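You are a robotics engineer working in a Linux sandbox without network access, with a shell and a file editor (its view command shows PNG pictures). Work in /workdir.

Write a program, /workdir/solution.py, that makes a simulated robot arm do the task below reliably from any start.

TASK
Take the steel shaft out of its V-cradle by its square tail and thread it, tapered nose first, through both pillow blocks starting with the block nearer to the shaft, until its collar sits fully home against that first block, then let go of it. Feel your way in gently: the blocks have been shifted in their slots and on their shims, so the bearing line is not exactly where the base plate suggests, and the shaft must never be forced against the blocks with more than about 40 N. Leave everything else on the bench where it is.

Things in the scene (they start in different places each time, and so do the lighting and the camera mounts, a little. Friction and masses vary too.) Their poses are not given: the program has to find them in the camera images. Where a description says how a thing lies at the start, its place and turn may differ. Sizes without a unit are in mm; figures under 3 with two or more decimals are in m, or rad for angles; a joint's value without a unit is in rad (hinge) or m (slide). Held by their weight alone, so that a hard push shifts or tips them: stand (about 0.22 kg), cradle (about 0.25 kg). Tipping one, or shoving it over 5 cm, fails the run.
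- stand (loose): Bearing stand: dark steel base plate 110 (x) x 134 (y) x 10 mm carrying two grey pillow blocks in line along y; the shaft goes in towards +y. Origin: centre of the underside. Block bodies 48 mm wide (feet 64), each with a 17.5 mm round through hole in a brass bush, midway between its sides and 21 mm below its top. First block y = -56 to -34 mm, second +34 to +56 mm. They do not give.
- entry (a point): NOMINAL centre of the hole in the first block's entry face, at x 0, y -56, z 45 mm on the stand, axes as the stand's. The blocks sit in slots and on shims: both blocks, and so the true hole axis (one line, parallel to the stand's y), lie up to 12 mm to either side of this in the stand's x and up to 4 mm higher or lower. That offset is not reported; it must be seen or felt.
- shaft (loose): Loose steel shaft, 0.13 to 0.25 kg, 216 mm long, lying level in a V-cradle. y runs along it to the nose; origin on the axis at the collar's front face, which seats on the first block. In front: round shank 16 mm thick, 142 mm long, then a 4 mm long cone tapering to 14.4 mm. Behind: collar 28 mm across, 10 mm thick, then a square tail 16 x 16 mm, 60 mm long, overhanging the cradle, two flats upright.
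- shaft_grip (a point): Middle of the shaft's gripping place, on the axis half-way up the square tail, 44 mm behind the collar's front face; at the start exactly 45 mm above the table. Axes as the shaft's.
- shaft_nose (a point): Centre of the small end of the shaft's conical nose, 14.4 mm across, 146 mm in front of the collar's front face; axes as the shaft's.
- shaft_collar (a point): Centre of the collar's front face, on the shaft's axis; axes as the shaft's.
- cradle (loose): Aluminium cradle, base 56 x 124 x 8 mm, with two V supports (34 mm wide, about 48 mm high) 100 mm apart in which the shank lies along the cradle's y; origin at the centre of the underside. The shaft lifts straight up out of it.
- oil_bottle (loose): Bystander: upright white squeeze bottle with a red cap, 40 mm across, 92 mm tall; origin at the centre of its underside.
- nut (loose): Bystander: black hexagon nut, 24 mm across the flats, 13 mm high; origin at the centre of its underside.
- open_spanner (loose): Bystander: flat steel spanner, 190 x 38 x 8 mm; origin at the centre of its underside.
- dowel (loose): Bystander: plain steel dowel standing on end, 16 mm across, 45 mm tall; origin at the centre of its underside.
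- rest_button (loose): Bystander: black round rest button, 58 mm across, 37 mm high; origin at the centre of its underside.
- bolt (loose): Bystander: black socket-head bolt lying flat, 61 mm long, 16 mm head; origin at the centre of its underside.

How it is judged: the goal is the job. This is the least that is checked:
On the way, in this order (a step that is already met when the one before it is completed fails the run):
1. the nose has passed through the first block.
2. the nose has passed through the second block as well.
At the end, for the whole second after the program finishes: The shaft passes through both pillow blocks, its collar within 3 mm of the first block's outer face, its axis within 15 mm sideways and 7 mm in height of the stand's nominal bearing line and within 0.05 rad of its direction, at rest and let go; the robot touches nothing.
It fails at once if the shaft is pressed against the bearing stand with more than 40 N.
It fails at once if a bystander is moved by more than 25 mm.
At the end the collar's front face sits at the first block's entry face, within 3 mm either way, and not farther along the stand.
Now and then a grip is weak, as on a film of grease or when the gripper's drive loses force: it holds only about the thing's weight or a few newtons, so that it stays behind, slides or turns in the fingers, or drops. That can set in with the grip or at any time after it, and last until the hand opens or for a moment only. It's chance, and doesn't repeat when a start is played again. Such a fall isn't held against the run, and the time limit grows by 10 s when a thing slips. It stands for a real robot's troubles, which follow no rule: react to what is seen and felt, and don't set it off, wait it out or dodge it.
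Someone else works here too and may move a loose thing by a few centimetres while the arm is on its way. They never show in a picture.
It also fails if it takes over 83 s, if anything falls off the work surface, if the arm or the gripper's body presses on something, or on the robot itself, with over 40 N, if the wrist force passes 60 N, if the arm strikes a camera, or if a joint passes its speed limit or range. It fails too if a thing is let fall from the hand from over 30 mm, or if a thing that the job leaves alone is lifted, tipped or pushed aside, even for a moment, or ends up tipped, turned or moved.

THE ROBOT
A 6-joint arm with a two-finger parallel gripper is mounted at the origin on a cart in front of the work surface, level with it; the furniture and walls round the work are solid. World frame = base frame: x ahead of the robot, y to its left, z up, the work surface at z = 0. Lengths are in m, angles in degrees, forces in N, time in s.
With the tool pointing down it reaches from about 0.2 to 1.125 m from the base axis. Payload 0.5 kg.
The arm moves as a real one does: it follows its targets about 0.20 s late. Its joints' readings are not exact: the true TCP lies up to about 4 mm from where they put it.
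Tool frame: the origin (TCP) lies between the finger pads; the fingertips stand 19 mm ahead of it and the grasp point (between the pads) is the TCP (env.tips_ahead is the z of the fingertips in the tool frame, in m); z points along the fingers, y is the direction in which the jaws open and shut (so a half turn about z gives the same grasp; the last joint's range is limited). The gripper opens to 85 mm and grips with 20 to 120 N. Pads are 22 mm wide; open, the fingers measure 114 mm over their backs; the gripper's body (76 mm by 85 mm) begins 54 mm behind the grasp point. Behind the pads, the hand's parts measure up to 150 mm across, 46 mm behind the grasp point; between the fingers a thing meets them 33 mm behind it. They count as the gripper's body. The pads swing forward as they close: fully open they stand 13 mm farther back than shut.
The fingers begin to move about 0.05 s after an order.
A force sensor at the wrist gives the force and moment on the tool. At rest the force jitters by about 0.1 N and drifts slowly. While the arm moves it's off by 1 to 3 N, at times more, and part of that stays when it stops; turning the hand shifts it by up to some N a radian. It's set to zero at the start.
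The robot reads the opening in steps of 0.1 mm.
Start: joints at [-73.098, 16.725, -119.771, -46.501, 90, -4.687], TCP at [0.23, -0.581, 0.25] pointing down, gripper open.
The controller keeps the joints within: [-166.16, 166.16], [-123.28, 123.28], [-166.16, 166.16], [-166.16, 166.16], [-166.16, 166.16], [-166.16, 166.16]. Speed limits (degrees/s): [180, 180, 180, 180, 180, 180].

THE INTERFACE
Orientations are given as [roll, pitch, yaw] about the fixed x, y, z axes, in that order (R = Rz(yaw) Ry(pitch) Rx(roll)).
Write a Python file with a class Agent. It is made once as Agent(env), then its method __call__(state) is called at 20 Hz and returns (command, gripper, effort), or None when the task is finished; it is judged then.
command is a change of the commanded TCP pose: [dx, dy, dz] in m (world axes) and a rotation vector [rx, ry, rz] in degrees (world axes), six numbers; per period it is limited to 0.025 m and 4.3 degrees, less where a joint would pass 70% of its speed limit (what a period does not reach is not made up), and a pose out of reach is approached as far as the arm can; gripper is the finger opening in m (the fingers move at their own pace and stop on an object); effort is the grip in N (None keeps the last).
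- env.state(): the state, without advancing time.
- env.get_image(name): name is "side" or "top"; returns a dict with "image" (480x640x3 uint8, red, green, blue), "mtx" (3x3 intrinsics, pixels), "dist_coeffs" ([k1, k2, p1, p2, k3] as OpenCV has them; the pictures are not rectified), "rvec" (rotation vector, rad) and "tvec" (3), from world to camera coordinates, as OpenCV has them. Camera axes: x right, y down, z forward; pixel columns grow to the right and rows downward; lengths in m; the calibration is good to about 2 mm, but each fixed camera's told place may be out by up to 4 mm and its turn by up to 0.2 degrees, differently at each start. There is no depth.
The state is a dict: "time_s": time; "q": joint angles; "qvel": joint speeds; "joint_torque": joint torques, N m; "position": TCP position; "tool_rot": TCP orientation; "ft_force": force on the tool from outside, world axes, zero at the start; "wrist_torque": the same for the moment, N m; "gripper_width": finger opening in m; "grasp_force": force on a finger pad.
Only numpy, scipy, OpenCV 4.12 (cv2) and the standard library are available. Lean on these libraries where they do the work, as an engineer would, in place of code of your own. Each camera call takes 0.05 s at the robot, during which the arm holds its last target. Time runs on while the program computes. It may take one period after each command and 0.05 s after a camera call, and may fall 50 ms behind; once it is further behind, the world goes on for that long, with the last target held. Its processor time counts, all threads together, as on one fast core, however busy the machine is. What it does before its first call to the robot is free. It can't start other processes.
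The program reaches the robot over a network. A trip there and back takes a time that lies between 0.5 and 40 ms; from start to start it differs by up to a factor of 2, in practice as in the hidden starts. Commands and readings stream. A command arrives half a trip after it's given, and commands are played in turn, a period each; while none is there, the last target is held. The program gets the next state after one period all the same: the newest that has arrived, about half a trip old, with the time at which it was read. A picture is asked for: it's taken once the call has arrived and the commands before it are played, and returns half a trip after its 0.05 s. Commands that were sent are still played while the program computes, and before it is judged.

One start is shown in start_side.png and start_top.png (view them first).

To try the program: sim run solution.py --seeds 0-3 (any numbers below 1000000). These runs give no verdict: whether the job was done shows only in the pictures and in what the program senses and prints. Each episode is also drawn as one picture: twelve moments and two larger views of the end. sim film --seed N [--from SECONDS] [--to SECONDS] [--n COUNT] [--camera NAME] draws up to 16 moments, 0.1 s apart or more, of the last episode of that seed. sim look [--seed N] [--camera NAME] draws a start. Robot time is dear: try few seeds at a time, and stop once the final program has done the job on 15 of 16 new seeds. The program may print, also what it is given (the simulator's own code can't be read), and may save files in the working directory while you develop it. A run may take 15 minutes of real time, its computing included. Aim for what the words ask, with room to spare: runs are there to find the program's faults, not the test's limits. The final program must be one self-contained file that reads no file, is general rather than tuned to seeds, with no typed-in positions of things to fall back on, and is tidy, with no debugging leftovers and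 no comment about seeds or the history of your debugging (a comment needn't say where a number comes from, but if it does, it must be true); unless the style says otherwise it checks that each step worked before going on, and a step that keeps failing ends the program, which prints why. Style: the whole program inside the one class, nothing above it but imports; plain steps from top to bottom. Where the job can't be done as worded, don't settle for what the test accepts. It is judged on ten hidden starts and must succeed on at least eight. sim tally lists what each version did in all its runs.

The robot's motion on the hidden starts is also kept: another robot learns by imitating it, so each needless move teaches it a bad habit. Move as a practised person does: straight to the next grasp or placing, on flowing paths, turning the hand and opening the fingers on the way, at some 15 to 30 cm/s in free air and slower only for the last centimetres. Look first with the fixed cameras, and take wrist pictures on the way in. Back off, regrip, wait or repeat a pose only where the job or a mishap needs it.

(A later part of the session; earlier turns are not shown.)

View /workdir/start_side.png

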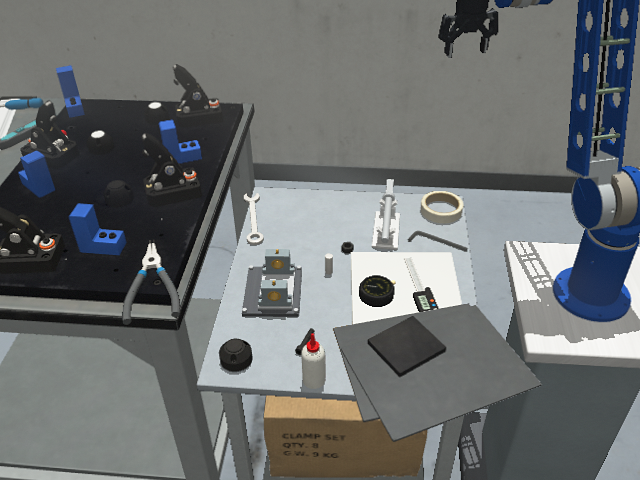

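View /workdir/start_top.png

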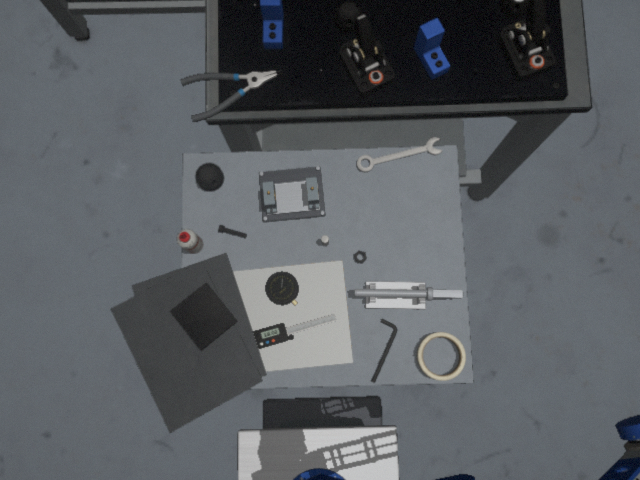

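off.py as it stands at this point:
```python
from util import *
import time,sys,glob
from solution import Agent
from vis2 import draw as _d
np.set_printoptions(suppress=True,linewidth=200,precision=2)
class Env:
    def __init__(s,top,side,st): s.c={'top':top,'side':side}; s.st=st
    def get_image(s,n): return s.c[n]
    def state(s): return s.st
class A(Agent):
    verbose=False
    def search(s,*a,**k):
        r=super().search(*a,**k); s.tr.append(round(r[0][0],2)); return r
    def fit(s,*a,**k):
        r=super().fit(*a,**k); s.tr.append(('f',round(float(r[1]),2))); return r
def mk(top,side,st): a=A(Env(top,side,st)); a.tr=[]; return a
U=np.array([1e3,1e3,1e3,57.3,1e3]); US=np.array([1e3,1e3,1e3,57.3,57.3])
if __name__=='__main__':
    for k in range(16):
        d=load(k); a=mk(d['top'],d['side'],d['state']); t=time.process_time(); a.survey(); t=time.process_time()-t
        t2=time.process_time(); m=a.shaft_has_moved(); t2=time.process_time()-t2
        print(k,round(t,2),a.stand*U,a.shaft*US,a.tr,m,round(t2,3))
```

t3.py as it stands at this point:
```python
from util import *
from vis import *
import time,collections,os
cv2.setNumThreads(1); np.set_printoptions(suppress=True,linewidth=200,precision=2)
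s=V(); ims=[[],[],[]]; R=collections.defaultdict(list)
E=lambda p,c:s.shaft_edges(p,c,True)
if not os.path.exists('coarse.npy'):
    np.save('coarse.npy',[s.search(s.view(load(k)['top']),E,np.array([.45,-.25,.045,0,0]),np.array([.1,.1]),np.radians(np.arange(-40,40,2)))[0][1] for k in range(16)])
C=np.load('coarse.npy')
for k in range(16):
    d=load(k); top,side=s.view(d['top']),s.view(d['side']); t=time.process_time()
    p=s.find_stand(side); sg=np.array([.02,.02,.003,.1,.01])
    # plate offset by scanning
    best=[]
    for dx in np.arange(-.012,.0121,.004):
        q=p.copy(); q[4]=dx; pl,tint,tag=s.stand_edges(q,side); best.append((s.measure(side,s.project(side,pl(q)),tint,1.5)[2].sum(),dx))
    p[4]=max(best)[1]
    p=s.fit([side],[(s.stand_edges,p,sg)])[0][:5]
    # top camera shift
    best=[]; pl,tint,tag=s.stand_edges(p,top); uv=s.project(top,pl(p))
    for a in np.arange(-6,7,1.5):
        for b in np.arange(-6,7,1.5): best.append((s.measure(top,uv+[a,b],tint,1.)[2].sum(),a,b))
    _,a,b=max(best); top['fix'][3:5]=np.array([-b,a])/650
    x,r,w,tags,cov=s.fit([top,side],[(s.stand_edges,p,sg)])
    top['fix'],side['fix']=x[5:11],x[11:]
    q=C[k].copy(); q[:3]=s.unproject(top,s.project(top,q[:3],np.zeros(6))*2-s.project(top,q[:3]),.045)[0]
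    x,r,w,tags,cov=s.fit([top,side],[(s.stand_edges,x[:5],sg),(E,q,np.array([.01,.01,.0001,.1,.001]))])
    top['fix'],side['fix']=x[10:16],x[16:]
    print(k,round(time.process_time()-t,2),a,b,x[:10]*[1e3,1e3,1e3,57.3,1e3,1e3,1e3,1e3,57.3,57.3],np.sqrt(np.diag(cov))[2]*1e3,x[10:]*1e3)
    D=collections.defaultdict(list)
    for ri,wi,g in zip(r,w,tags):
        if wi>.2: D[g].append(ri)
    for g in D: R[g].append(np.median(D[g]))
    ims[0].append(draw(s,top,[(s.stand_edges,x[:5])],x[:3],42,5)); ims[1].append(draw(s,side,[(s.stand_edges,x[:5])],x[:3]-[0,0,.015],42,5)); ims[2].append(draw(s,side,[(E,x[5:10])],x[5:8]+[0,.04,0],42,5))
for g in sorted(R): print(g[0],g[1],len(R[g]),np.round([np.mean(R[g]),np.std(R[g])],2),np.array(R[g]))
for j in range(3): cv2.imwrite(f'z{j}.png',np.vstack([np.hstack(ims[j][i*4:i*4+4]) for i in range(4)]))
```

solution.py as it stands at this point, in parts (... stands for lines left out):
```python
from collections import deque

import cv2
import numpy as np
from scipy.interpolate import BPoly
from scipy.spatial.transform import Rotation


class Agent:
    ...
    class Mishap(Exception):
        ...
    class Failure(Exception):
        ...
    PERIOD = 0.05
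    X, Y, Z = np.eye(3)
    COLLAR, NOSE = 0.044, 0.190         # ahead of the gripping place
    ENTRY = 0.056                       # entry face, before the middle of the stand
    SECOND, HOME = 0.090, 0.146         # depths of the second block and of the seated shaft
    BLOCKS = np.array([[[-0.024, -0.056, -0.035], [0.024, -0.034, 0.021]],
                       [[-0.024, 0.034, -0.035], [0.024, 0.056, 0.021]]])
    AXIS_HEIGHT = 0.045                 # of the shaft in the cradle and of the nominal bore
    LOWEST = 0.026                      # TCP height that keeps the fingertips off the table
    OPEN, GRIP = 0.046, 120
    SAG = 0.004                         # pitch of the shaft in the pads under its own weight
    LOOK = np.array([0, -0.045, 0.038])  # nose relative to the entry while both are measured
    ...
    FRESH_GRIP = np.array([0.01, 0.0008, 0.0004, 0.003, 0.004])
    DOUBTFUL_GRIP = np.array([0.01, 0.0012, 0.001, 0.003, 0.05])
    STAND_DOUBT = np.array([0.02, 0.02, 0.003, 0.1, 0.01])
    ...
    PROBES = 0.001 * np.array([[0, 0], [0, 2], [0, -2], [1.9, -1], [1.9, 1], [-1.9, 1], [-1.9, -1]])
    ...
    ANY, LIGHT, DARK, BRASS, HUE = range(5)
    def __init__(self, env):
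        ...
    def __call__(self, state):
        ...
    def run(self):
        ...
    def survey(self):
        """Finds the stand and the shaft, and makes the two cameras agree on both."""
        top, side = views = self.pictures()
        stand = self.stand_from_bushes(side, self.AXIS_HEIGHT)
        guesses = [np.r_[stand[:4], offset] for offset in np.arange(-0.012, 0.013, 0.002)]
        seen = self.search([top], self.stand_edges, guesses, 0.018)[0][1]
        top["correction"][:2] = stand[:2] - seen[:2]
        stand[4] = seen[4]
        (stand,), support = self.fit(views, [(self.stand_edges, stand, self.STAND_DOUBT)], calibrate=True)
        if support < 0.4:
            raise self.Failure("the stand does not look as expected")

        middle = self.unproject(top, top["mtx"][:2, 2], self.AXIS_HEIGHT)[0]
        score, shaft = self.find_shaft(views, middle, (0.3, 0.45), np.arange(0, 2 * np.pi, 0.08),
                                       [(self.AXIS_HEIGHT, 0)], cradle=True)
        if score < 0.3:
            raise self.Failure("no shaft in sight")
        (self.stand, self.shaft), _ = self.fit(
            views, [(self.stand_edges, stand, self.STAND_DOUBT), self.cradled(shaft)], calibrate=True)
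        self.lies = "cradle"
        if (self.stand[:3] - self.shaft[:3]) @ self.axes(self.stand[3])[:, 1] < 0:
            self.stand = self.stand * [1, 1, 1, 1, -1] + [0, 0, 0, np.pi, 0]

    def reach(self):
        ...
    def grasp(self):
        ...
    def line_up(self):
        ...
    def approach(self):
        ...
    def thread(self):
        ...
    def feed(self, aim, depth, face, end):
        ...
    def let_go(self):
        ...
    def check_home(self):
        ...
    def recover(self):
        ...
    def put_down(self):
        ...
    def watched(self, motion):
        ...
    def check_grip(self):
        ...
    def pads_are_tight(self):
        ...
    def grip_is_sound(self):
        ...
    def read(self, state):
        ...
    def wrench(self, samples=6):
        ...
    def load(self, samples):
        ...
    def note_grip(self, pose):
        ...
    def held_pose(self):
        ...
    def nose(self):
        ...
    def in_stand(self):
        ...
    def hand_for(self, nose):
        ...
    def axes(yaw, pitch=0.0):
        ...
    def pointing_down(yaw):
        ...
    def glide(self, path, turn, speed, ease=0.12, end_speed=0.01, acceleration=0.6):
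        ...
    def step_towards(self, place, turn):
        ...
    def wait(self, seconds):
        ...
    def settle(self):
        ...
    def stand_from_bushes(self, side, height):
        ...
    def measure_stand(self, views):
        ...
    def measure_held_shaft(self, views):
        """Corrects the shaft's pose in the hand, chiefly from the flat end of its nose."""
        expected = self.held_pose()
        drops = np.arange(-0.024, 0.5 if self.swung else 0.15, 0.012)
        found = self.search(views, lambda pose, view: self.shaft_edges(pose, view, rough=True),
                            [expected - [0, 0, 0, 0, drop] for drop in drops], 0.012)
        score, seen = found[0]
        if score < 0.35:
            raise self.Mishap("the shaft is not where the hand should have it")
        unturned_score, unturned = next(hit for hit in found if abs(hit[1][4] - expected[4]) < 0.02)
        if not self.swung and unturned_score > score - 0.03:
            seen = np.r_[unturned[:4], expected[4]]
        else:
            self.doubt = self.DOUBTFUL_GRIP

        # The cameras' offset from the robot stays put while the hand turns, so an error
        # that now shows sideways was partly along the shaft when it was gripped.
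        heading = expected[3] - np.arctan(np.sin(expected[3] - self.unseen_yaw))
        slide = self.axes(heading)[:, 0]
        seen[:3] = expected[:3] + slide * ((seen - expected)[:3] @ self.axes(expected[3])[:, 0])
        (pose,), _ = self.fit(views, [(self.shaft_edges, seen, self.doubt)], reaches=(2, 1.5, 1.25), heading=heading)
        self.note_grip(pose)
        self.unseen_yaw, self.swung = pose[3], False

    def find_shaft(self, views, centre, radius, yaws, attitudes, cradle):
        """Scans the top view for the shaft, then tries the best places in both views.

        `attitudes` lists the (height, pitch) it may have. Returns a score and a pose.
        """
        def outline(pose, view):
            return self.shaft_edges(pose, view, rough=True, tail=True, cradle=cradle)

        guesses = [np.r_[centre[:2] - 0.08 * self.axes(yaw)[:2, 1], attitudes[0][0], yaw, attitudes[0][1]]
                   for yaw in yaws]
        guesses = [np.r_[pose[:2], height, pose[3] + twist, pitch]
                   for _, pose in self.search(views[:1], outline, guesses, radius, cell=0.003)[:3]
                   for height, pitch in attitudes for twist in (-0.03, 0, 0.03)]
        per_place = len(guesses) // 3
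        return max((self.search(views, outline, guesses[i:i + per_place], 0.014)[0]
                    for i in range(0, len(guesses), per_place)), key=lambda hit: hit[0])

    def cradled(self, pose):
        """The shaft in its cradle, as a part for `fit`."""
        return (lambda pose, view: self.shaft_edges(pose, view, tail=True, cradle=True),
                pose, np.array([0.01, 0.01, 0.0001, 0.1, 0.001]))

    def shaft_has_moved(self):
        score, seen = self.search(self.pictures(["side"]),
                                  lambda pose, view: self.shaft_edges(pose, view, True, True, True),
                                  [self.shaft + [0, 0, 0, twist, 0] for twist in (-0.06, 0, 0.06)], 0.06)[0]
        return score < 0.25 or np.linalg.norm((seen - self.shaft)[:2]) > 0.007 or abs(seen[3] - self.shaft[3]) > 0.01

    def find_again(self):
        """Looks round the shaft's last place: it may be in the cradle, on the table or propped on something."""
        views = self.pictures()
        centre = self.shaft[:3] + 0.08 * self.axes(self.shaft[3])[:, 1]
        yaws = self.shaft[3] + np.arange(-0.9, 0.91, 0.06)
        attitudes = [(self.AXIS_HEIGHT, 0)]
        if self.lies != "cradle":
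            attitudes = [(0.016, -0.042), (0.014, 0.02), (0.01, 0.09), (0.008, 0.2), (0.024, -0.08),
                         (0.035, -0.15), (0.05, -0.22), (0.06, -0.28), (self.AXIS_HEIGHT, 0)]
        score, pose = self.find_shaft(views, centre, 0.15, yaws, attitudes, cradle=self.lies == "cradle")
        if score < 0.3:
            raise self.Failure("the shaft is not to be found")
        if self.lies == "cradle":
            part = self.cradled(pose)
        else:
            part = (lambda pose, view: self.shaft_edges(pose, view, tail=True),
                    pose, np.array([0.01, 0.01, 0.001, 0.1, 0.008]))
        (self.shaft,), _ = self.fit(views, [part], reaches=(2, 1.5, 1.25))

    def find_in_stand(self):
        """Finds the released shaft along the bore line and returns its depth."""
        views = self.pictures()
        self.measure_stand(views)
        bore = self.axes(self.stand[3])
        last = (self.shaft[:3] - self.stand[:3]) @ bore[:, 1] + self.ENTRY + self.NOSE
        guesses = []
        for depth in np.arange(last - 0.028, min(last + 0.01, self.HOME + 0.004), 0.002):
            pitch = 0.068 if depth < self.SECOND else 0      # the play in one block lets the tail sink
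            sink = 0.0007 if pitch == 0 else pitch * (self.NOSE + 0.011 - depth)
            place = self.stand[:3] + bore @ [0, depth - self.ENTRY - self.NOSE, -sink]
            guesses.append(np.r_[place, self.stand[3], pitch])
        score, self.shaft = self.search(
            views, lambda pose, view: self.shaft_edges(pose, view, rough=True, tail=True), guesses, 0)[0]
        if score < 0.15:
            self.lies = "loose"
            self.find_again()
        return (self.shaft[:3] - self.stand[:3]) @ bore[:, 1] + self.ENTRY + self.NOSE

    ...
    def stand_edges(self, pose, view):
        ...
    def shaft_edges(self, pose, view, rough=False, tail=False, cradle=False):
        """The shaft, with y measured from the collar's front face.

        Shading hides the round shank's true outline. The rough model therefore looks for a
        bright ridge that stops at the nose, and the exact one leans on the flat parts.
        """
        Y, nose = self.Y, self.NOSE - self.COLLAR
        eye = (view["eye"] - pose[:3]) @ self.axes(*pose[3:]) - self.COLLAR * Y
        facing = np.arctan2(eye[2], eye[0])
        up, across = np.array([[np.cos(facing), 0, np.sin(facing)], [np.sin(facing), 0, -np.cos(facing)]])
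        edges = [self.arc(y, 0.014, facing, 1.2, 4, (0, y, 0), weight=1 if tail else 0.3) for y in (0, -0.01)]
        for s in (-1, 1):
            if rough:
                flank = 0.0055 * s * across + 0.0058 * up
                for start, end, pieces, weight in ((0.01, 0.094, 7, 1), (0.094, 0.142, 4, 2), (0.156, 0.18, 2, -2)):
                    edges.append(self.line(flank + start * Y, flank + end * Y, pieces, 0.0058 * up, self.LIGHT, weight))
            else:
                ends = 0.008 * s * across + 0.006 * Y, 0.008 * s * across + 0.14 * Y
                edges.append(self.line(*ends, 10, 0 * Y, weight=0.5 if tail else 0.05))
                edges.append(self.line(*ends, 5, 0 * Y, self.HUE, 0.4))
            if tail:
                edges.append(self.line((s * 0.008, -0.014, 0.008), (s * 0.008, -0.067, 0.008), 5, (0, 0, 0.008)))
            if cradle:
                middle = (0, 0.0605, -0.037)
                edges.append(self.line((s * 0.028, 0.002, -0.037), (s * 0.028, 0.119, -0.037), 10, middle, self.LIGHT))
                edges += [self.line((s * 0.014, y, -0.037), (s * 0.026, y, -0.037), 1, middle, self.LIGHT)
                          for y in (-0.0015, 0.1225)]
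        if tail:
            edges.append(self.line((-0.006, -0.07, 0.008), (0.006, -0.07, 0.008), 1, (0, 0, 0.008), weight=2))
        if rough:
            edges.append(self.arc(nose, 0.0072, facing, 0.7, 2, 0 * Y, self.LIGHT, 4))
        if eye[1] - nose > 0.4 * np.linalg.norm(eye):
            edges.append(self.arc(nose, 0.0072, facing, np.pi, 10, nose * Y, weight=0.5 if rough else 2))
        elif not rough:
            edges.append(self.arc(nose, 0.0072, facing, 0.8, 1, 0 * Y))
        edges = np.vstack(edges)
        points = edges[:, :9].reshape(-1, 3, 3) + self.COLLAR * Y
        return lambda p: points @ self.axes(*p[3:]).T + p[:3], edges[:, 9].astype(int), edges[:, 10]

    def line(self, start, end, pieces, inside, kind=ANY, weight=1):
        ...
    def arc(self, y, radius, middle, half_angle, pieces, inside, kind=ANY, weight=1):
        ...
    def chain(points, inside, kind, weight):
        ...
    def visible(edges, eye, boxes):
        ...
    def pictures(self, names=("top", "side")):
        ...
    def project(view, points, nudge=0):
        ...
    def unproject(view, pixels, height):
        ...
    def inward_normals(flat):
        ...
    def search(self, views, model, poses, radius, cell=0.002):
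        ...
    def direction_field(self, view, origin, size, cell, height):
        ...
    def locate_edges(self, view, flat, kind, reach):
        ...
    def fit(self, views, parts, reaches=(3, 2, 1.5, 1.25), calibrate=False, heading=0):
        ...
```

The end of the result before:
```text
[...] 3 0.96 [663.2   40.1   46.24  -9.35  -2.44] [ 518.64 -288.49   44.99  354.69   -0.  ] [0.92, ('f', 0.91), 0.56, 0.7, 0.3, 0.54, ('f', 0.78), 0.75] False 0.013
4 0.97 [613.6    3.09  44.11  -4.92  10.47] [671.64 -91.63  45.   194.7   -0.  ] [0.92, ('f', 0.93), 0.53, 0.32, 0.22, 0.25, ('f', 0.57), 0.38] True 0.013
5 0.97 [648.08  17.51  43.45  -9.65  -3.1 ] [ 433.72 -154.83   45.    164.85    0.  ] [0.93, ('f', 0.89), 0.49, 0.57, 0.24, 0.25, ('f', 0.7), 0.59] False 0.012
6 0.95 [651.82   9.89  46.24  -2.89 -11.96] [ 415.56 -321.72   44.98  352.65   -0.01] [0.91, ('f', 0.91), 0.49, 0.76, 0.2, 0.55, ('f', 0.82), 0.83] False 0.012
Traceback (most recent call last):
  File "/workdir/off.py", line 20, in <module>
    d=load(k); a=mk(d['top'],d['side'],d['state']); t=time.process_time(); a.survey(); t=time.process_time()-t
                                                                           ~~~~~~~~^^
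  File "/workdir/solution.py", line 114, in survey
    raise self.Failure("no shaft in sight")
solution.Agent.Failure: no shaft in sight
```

```bash
cd /workdir; python3 - <<'E'
s=open('solution.py').read()
a=s.index("        score, shaft = self.find_shaft(views, middle"); b=s.index("        (self.stand, self.shaft), _")
s=s[:a]+'''        score, shaft = 0, None
        for sector in np.radians([0, 60, -60, 180, 120, -120]):
            yaws = stand[3] + sector + np.arange(-0.6, 0.61, 0.05)
            hit = self.find_shaft(views, middle, (0.28, 0.42), yaws, [(self.AXIS_HEIGHT, 0)], cradle=True)
            if hit[0] > score:
                score, shaft = hit
            if score > 0.63:
                break
        if score < 0.4:
            raise self.Failure("no shaft in sight")
'''+s[b:]
a=s.index("        guesses = [np.r_[pose[:2], height, pose[3] + twist"); b=s.index("    def cradled")
s=s[:a]+'''        hits = []
        for _, pose in self.search(views[:1], outline, guesses, radius, cell=0.0025)[:3]:
            variants = [np.r_[pose[:2], height, pose[3] + twist, pitch]
                        for height, pitch in attitudes for twist in (-0.025, 0, 0.025)]
            hits.append(self.search(views, outline, variants, 0.014)[0])
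        return max(hits, key=lambda hit: hit[0])

'''+s[b:]
open('solution.py','w').write(s)
E
OMP_NUM_THREADS=1 python3 off.py
```

```text
0 0.5 [657.07  97.25  47.74 -11.11  -7.59] [ 454.68 -272.67   44.99   -9.85    0.  ] [0.83, ('f', 0.78), 0.63, 0.72, 0.7, 0.27, ('f', 0.77), 0.8] False 0.013
1 0.49 [647.46  96.41  45.59  10.19   4.25] [ 433.39 -315.79   45.      4.11    0.01] [0.9, ('f', 0.91), 0.47, 0.76, 0.22, 0.23, ('f', 0.78), 0.78] False 0.013
2 2.36 [632.4   87.85  44.7    1.88   9.47] [ 427.93 -134.29   44.99  195.1    -0.  ] [0.94, ('f', 0.92), 0.45, 0.26, 0.19, 0.27, 0.34, 0.14, 0.15, 0.12, 0.34, 0.25, 0.16, 0.21, 0.45, 0.25, 0.52, 0.21, 0.34, 0.15, 0.14, 0.2, 0.34, 0.25, 0.15, 0.16, ('f', 0.74), 0.55] False 0.012
3 0.48 [663.15  40.14  46.23  -9.35  -2.43] [ 518.61 -288.43   44.99   -5.33   -0.  ] [0.92, ('f', 0.91), 0.57, 0.67, 0.68, 0.28, ('f', 0.78), 0.75] False 0.012
4 0.48 [613.93   2.42  44.25  -4.91  10.49] [ 443.77 -294.2    44.99    0.95    0.  ] [0.92, ('f', 0.93), 0.44, 0.22, 0.25, 0.65, ('f', 0.84), 0.82] False 0.011
5 2.41 [647.83  16.16  43.78  -9.66  -3.05] [ 432.88 -158.04   44.99  164.89    0.  ] [0.93, ('f', 0.89), 0.48, 0.26, 0.26, 0.25, 0.32, 0.16, 0.14, 0.23, 0.36, 0.19, 0.17, 0.16, 0.51, 0.55, 0.24, 0.24, 0.34, 0.22, 0.14, 0.28, 0.37, 0.25, 0.26, 0.18, ('f', 0.71), 0.59] False 0.013
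6 0.48 [651.84   9.93  46.24  -2.89 -11.97] [ 415.58 -321.66   44.98   -7.37   -0.01] [0.91, ('f', 0.91), 0.45, 0.72, 0.72, 0.19, ('f', 0.82), 0.83] False 0.013
Traceback (most recent call last):
  File "/workdir/off.py", line 20, in <module>
    d=load(k); a=mk(d['top'],d['side'],d['state']); t=time.process_time(); a.survey(); t=time.process_time()-t
                                                                           ~~~~~~~~^^
  File "/workdir/solution.py", line 120, in survey
    raise self.Failure("no shaft in sight")
solution.Agent.Failure: no shaft in sight
```

```bash
cd /workdir; python3 - <<'E'
s=open('solution.py').read()
s=s.replace('''            else:
                ends = 0.008 * s * across + 0.006 * Y, 0.008 * s * across + 0.14 * Y
                edges.append(self.line(*ends, 10, 0 * Y, weight=0.5 if tail else 0.05))
                edges.append(self.line(*ends, 5, 0 * Y, self.HUE, 0.4))
            if tail:
                edges.append(self.line((s * 0.008, -0.014, 0.008), (s * 0.008, -0.067, 0.008), 5, (0, 0, 0.008)))
''','''            outline = 0.008 * s * across + 0.006 * Y, 0.008 * s * across + 0.14 * Y
            if not rough:
                edges.append(self.line(*outline, 5, 0 * Y, self.HUE, 0.4))
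            if tail:
                edges.append(self.line(*outline, 10, 0 * Y, weight=0.7))
                edges.append(self.line((s * 0.008, -0.014, 0.008), (s * 0.008, -0.067, 0.008), 5, (0, 0, 0.008),
                                       self.LIGHT if rough else self.ANY, 1.5))
            if tail and rough:
                edges.append(self.line((s * 0.008, -0.085, 0.008), (s * 0.008, -0.11, 0.008), 2, (0, 0, 0.008), weight=-3))
''')
s=s.replace('''                edges += [self.line((s * 0.014, y, -0.037), (s * 0.026, y, -0.037), 1, middle, self.LIGHT)
''','''                edges += [self.line((s * 0.014, y, -0.037), (s * 0.026, y, -0.037), 1, middle, self.LIGHT, 2)
''')
s=s.replace('''            if cradle:
                middle''','''            if cradle and rough:
                edges.append(self.line((s * 0.028, 0.135, -0.037), (s * 0.028, 0.17, -0.037), 2, 0 * Y, weight=-3))
            if cradle:
                middle''')
open('solution.py','w').write(s)
E
cat > off2.py <<'E'
from off import *
C=np.load('coarse.npy')
for k in range(16):
    d=load(k); a=mk(d['top'],d['side'],d['state']); top,side=a.pictures(); q=C[k].copy(); q[:3]-=.044*a.axes(q[3])[:,1]
    out=[]
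    for cr in (True,False):
        m=lambda p,v:a.shaft_edges(p,v,True,True,cr); mid=a.unproject(top,top['mtx'][:2,2],.045)[0]
        h=a.search([top],m,[np.r_[mid[:2]-.08*a.axes(y)[:2,1],.045,y,0] for y in np.arange(-.6,.61,.05)],(.28,.42),cell=.0025)
        ok=[np.linalg.norm((p-q)[:2])<.015 for _,p in h]
        out.append((ok[0],[round(s,2) for (s,p),o in zip(h,ok) if o][:1],round([s for (s,p),o in zip(h,ok) if not o][0],2)))
    print(k,out)
E
OMP_NUM_THREADS=1 python3 off2.py; OMP_NUM_THREADS=1 python3 off.py
```

```text
0 [(np.True_, [0.62], 0.47), (np.True_, [0.57], 0.53)]
1 [(np.False_, [0.44], 0.46), (np.True_, [0.59], 0.57)]
2 [(np.True_, [0.44], 0.43), (np.False_, [0.51], 0.54)]
3 [(np.True_, [0.63], 0.46), (np.True_, [0.63], 0.59)]
4 [(np.True_, [0.45], 0.42), (np.False_, [0.4], 0.58)]
5 [(np.False_, [0.43], 0.47), (np.False_, [0.46], 0.56)]
6 [(np.True_, [0.48], 0.39), (np.True_, [0.6], 0.54)]
7 [(np.True_, [0.46], 0.44), (np.True_, [0.54], 0.53)]
8 [(np.True_, [0.52], 0.41), (np.True_, [0.59], 0.56)]
9 [(np.True_, [0.55], 0.41), (np.True_, [0.58], 0.57)]
10 [(np.True_, [0.58], 0.39), (np.False_, [], 0.58)]
11 [(np.True_, [0.54], 0.49), (np.False_, [0.57], 0.62)]
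12 [(np.True_, [0.66], 0.38), (np.True_, [0.7], 0.57)]
13 [(np.True_, [0.53], 0.39), (np.True_, [0.55], 0.54)]
14 [(np.True_, [0.61], 0.39), (np.True_, [0.63], 0.55)]
15 [(np.True_, [0.49], 0.46), (np.True_, [0.69], 0.57)]
0 0.5 [656.95  97.02  47.82 -11.12  -7.57] [ 454.61 -272.75   44.98   -9.87   -0.  ] [0.83, ('f', 0.78), 0.65, 0.7, 0.69, 0.25, ('f', 0.77), 0.77] False 0.015
1 0.47 [647.56  96.34  45.61  10.19   4.25] [ 433.49 -316.12   45.      4.12    0.01] [0.9, ('f', 0.91), 0.5, 0.75, 0.24, 0.24, ('f', 0.77), 0.79] False 0.014
2 0.47 [632.89  88.04  44.62   1.89   9.45] [ 471.03 -293.37   44.99   15.09   -0.  ] [0.94, ('f', 0.92), 0.43, 0.65, 0.24, 0.32, ('f', 0.88), 0.77] False 0.014
3 0.47 [663.17  39.86  46.28  -9.35  -2.42] [ 518.61 -288.77   44.98   -5.35   -0.  ] [0.92, ('f', 0.91), 0.58, 0.69, 0.68, 0.25, ('f', 0.76), 0.75] False 0.013
4 0.47 [613.91   2.33  44.31  -4.91  10.5 ] [ 443.74 -294.35   44.99    0.95   -0.  ] [0.92, ('f', 0.93), 0.45, 0.68, 0.21, 0.31, ('f', 0.83), 0.85] False 0.013
5 0.49 [647.87  15.6   43.88  -9.66  -3.04] [ 389.82 -318.18   44.99  -15.17   -0.01] [0.93, ('f', 0.89), 0.45, 0.26, 0.72, 0.26, ('f', 0.84), 0.8] False 0.015
6 0.49 [651.88   9.97  46.29  -2.88 -11.96] [ 415.66 -321.76   44.98   -7.37   -0.02] [0.91, ('f', 0.91), 0.45, 0.72, 0.71, 0.42, ('f', 0.81), 0.84] False 0.014
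7 2.34 [603.91  64.99  47.97  -6.27   4.73] [ 449.25 -184.67   45.01  186.13    0.01] [0.91, ('f', 0.91), 0.47, 0.23, 0.24, 0.23, 0.34, 0.25, 0.19, 0.22, 0.38, 0.27, 0.21, 0.22, 0.42, 0.47, 0.23, 0.23, 0.37, 0.25, 0.22, 0.22, 0.32, 0.29, 0.23, 0.17, ('f', 0.69), 0.52] False 0.012
8 0.47 [661.33  65.84  44.08   6.54  -9.11] [ 390.06 -294.29   44.99  -15.63   -0.01] [0.93, ('f', 0.92), 0.58, 0.77, 0.77, 0.26, ('f', 0.81), 0.85] False 0.015
9 0.48 [635.19  45.45  48.1    6.44  -5.47] [ 403.47 -273.13   44.98  -17.75   -0.01] [0.93, ('f', 0.92), 0.53, 0.65, 0.67, 0.3, ('f', 0.83), 0.73] False 0.015
10 0.47 [618.28  72.39  43.08  -8.02  -0.49] [ 460.37 -324.57   45.     -1.73    0.01] [0.87, ('f', 0.89), 0.58, 0.68, 0.37, 0.34, ('f', 0.79), 0.71] False 0.013
11 0.49 [645.09  83.65  48.53 -10.82   8.41] [ 410.85 -353.07   44.99   -7.59    0.  ] [0.9, ('f', 0.86), 0.49, 0.64, 0.25, 0.36, ('f', 0.77), 0.59] False 0.014
12 0.47 [601.23 105.07  43.15  -7.36   3.27] [ 484.62 -259.62   44.99   14.42   -0.  ] [0.91, ('f', 0.9), 0.61, 0.78, 0.79, 0.3, ('f', 0.88), 0.8] False 0.014
13 0.47 [636.15 115.92  49.09  -5.5   10.14] [ 456.73 -347.45   44.99    5.92   -0.01] [0.87, ('f', 0.88), 0.51, 0.72, 0.4, 0.22, ('f', 0.81), 0.8] False 0.014
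14 0.49 [618.89  -5.46  45.9    8.4   -3.15] [ 409.68 -328.03   44.99  -26.17    0.01] [0.94, ('f', 0.92), 0.61, 0.72, 0.23, 0.24, ('f', 0.81), 0.73] False 0.015
15 0.47 [600.97  53.6   43.52 -10.43  -1.86] [ 488.34 -331.96   45.     21.4     0.01] [0.88, ('f', 0.93), 0.52, 0.67, 0.22, 0.23, ('f', 0.88), 0.7] False 0.015
```

```bash
cd /workdir; python3 - <<'E'
s=open('solution.py').read()
a=s.index("        def outline(pose, view):"); b=s.index("    def cradled")
s=s[:a]+'''        guesses = [np.r_[centre[:2] - 0.08 * self.axes(yaw)[:2, 1], attitudes[0][0], yaw, attitudes[0][1]]
                   for yaw in yaws]
        bare = partial(self.shaft_edges, rough=True, tail=True)
        hits = []
        for _, pose in self.search(views, bare, guesses, radius, cell=0.003)[:3]:
            variants = [np.r_[pose[:2], height, pose[3] + twist, pitch]
                        for height, pitch in attitudes for twist in (-0.025, 0, 0.025)]
            hits.append(self.search(views, partial(bare, cradle=cradle), variants, 0.02)[0])
        return max(hits, key=lambda hit: hit[0])

'''+s[b:]
s=s.replace("from collections import deque\n","from collections import deque\nfrom functools import partial\n")
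s=s.replace("lambda pose, view: self.shaft_edges(pose, view, rough=True),","partial(self.shaft_edges, rough=True),")
s=s.replace("lambda pose, view: self.shaft_edges(pose, view, tail=True, cradle=True)","partial(self.shaft_edges, tail=True, cradle=True)")
s=s.replace("lambda pose, view: self.shaft_edges(pose, view, True, True, True)","partial(self.shaft_edges, rough=True, tail=True, cradle=True)")
s=s.replace("lambda pose, view: self.shaft_edges(pose, view, tail=True)","partial(self.shaft_edges, tail=True)")
s=s.replace("lambda pose, view: self.shaft_edges(pose, view, rough=True, tail=True)","partial(self.shaft_edges, rough=True, tail=True)")
s=s.replace("np.arange(-0.6, 0.61, 0.05)","np.arange(-0.55, 0.56, 0.05)").replace("score > 0.63","score > 0.6")
open('solution.py','w').write(s)
E
cat > off2.py <<'E'
from off import *
from functools import partial
C=np.load('coarse.npy')
for k in range(16):
    d=load(k); a=mk(d['top'],d['side'],d['state']); t=time.process_time(); a.survey(); t=time.process_time()-t; V=a.pictures(); q=a.shaft; top,side=V
    m=partial(a.shaft_edges,rough=True,tail=True); mid=a.unproject(top,top['mtx'][:2,2],.045)[0]
    h=a.search(V,m,[np.r_[mid[:2]-.08*a.axes(y)[:2,1],.045,y,0] for y in np.arange(-.6,.61,.05)],(.28,.42),cell=.003)
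    ok=[np.linalg.norm((p-q)[:2])<.015 for _,p in h]
    print(k,round(t,2),a.stand*U,a.shaft*US,(ok[0],[round(s,2) for (s,p),o in zip(h,ok) if o][:1],round([s for (s,p),o in zip(h,ok) if not o][0],2)),a.tr[:7])
    if k==15: cv2.imwrite('z.png',np.hstack([_d(a,v,[(a.stand_edges,a.stand)],a.stand[:3]-[0,0,.015],45,9) for v in V]))
E
OMP_NUM_THREADS=1 python3 off2.py
```

View /workdir/z.png

```text
0 0.52 [656.94  97.09  47.83 -11.11  -7.57] [ 454.61 -272.69   44.98   -9.87   -0.  ] (np.True_, [0.55], 0.51) [0.83, ('f', 0.78), 0.53, 0.7, 0.71, 0.36, ('f', 0.76)]
1 0.51 [647.56  96.34  45.59  10.19   4.25] [ 433.49 -316.12   45.      4.12    0.01] (np.True_, [0.62], 0.52) [0.9, ('f', 0.91), 0.64, 0.75, 0.44, 0.4, ('f', 0.77)]
2 0.52 [632.92  88.1   44.62   1.89   9.45] [ 471.09 -293.3    44.99   15.1    -0.  ] (np.True_, [0.6], 0.48) [0.94, ('f', 0.92), 0.51, 0.7, 0.43, 0.35, ('f', 0.86)]
3 0.5 [663.24  39.88  46.29  -9.36  -2.43] [ 518.68 -288.76   44.98   -5.35   -0.  ] (np.True_, [0.62], 0.51) [0.92, ('f', 0.91), 0.57, 0.7, 0.71, 0.41, ('f', 0.76)]
4 0.51 [613.97   2.3   44.31  -4.9   10.49] [ 443.81 -294.38   44.99    0.95   -0.  ] (np.True_, [0.59], 0.48) [0.92, ('f', 0.93), 0.75, 0.75, 0.43, 0.37, ('f', 0.83)]
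5 0.51 [647.84  15.63  43.86  -9.66  -3.04] [ 389.82 -318.04   44.99  -15.16   -0.01] (np.True_, [0.57], 0.5) [0.93, ('f', 0.89), 0.59, 0.72, 0.39, 0.35, ('f', 0.83)]
6 0.5 [651.81   9.89  46.29  -2.88 -11.96] [ 415.56 -321.87   44.98   -7.37   -0.02] (np.True_, [0.68], 0.53) [0.91, ('f', 0.91), 0.64, 0.72, 0.72, 0.46, ('f', 0.81)]
7 0.53 [604.16  63.51  48.38  -6.27   4.79] [ 466.22 -349.46   44.99    5.75   -0.01] (np.True_, [0.6], 0.47) [0.91, ('f', 0.91), 0.62, 0.73, 0.31, 0.69, ('f', 0.82)]
8 0.53 [661.34  65.77  44.08   6.53  -9.11] [ 390.09 -294.38   44.99  -15.62   -0.01] (np.True_, [0.67], 0.54) [0.93, ('f', 0.92), 0.65, 0.79, 0.79, 0.46, ('f', 0.81)]
9 0.53 [635.21  45.5   48.11   6.43  -5.47] [ 403.49 -273.08   44.98  -17.74   -0.01] (np.True_, [0.55], 0.51) [0.93, ('f', 0.92), 0.52, 0.45, 0.39, 0.66, ('f', 0.83)]
10 0.53 [618.32  72.39  43.08  -8.02  -0.5 ] [ 460.41 -324.57   45.     -1.74    0.01] (np.True_, [0.55], 0.53) [0.87, ('f', 0.89), 0.58, 0.73, 0.37, 0.34, ('f', 0.79)]
11 2.97 [645.09  84.61  48.41 -10.82   8.37] [ 431.41 -188.57   44.99  173.04   -0.  ] (np.False_, [], 0.51) [0.9, ('f', 0.86), 0.52, 0.41, 0.43, 0.37, 0.34]
12 0.51 [601.15 105.11  43.17  -7.36   3.27] [ 484.54 -259.6    44.99   14.42   -0.  ] (np.True_, [0.66], 0.51) [0.91, ('f', 0.9), 0.59, 0.75, 0.75, 0.35, ('f', 0.88)]
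13 0.51 [636.06 115.96  49.1   -5.5   10.14] [ 456.62 -347.4    44.99    5.92   -0.01] (np.True_, [0.62], 0.52) [0.87, ('f', 0.88), 0.6, 0.75, 0.41, 0.41, ('f', 0.81)]
14 1.58 [618.88  -5.5   45.9    8.4   -3.14] [ 409.68 -328.06   44.99  -26.17    0.01] (np.True_, [0.68], 0.53) [0.94, ('f', 0.92), 0.47, 0.41, 0.33, 0.42, 0.34]
15 0.51 [601.07  53.5   43.51 -10.43  -1.86] [ 488.45 -332.08   45.     21.4     0.  ] (np.True_, [0.69], 0.53) [0.88, ('f', 0.93), 0.66, 0.66, 0.4, 0.42, ('f', 0.87)]
Traceback (most recent call last):
  File "/workdir/off2.py", line 10, in <module>
    if k==15: cv2.imwrite('z.png',np.hstack([_d(a,v,[(a.stand_edges,a.stand)],a.stand[:3]-[0,0,.015],45,9) for v in V]))
                                             ^^
NameError: name '_d' is not defined. Did you mean: 'd'?
```

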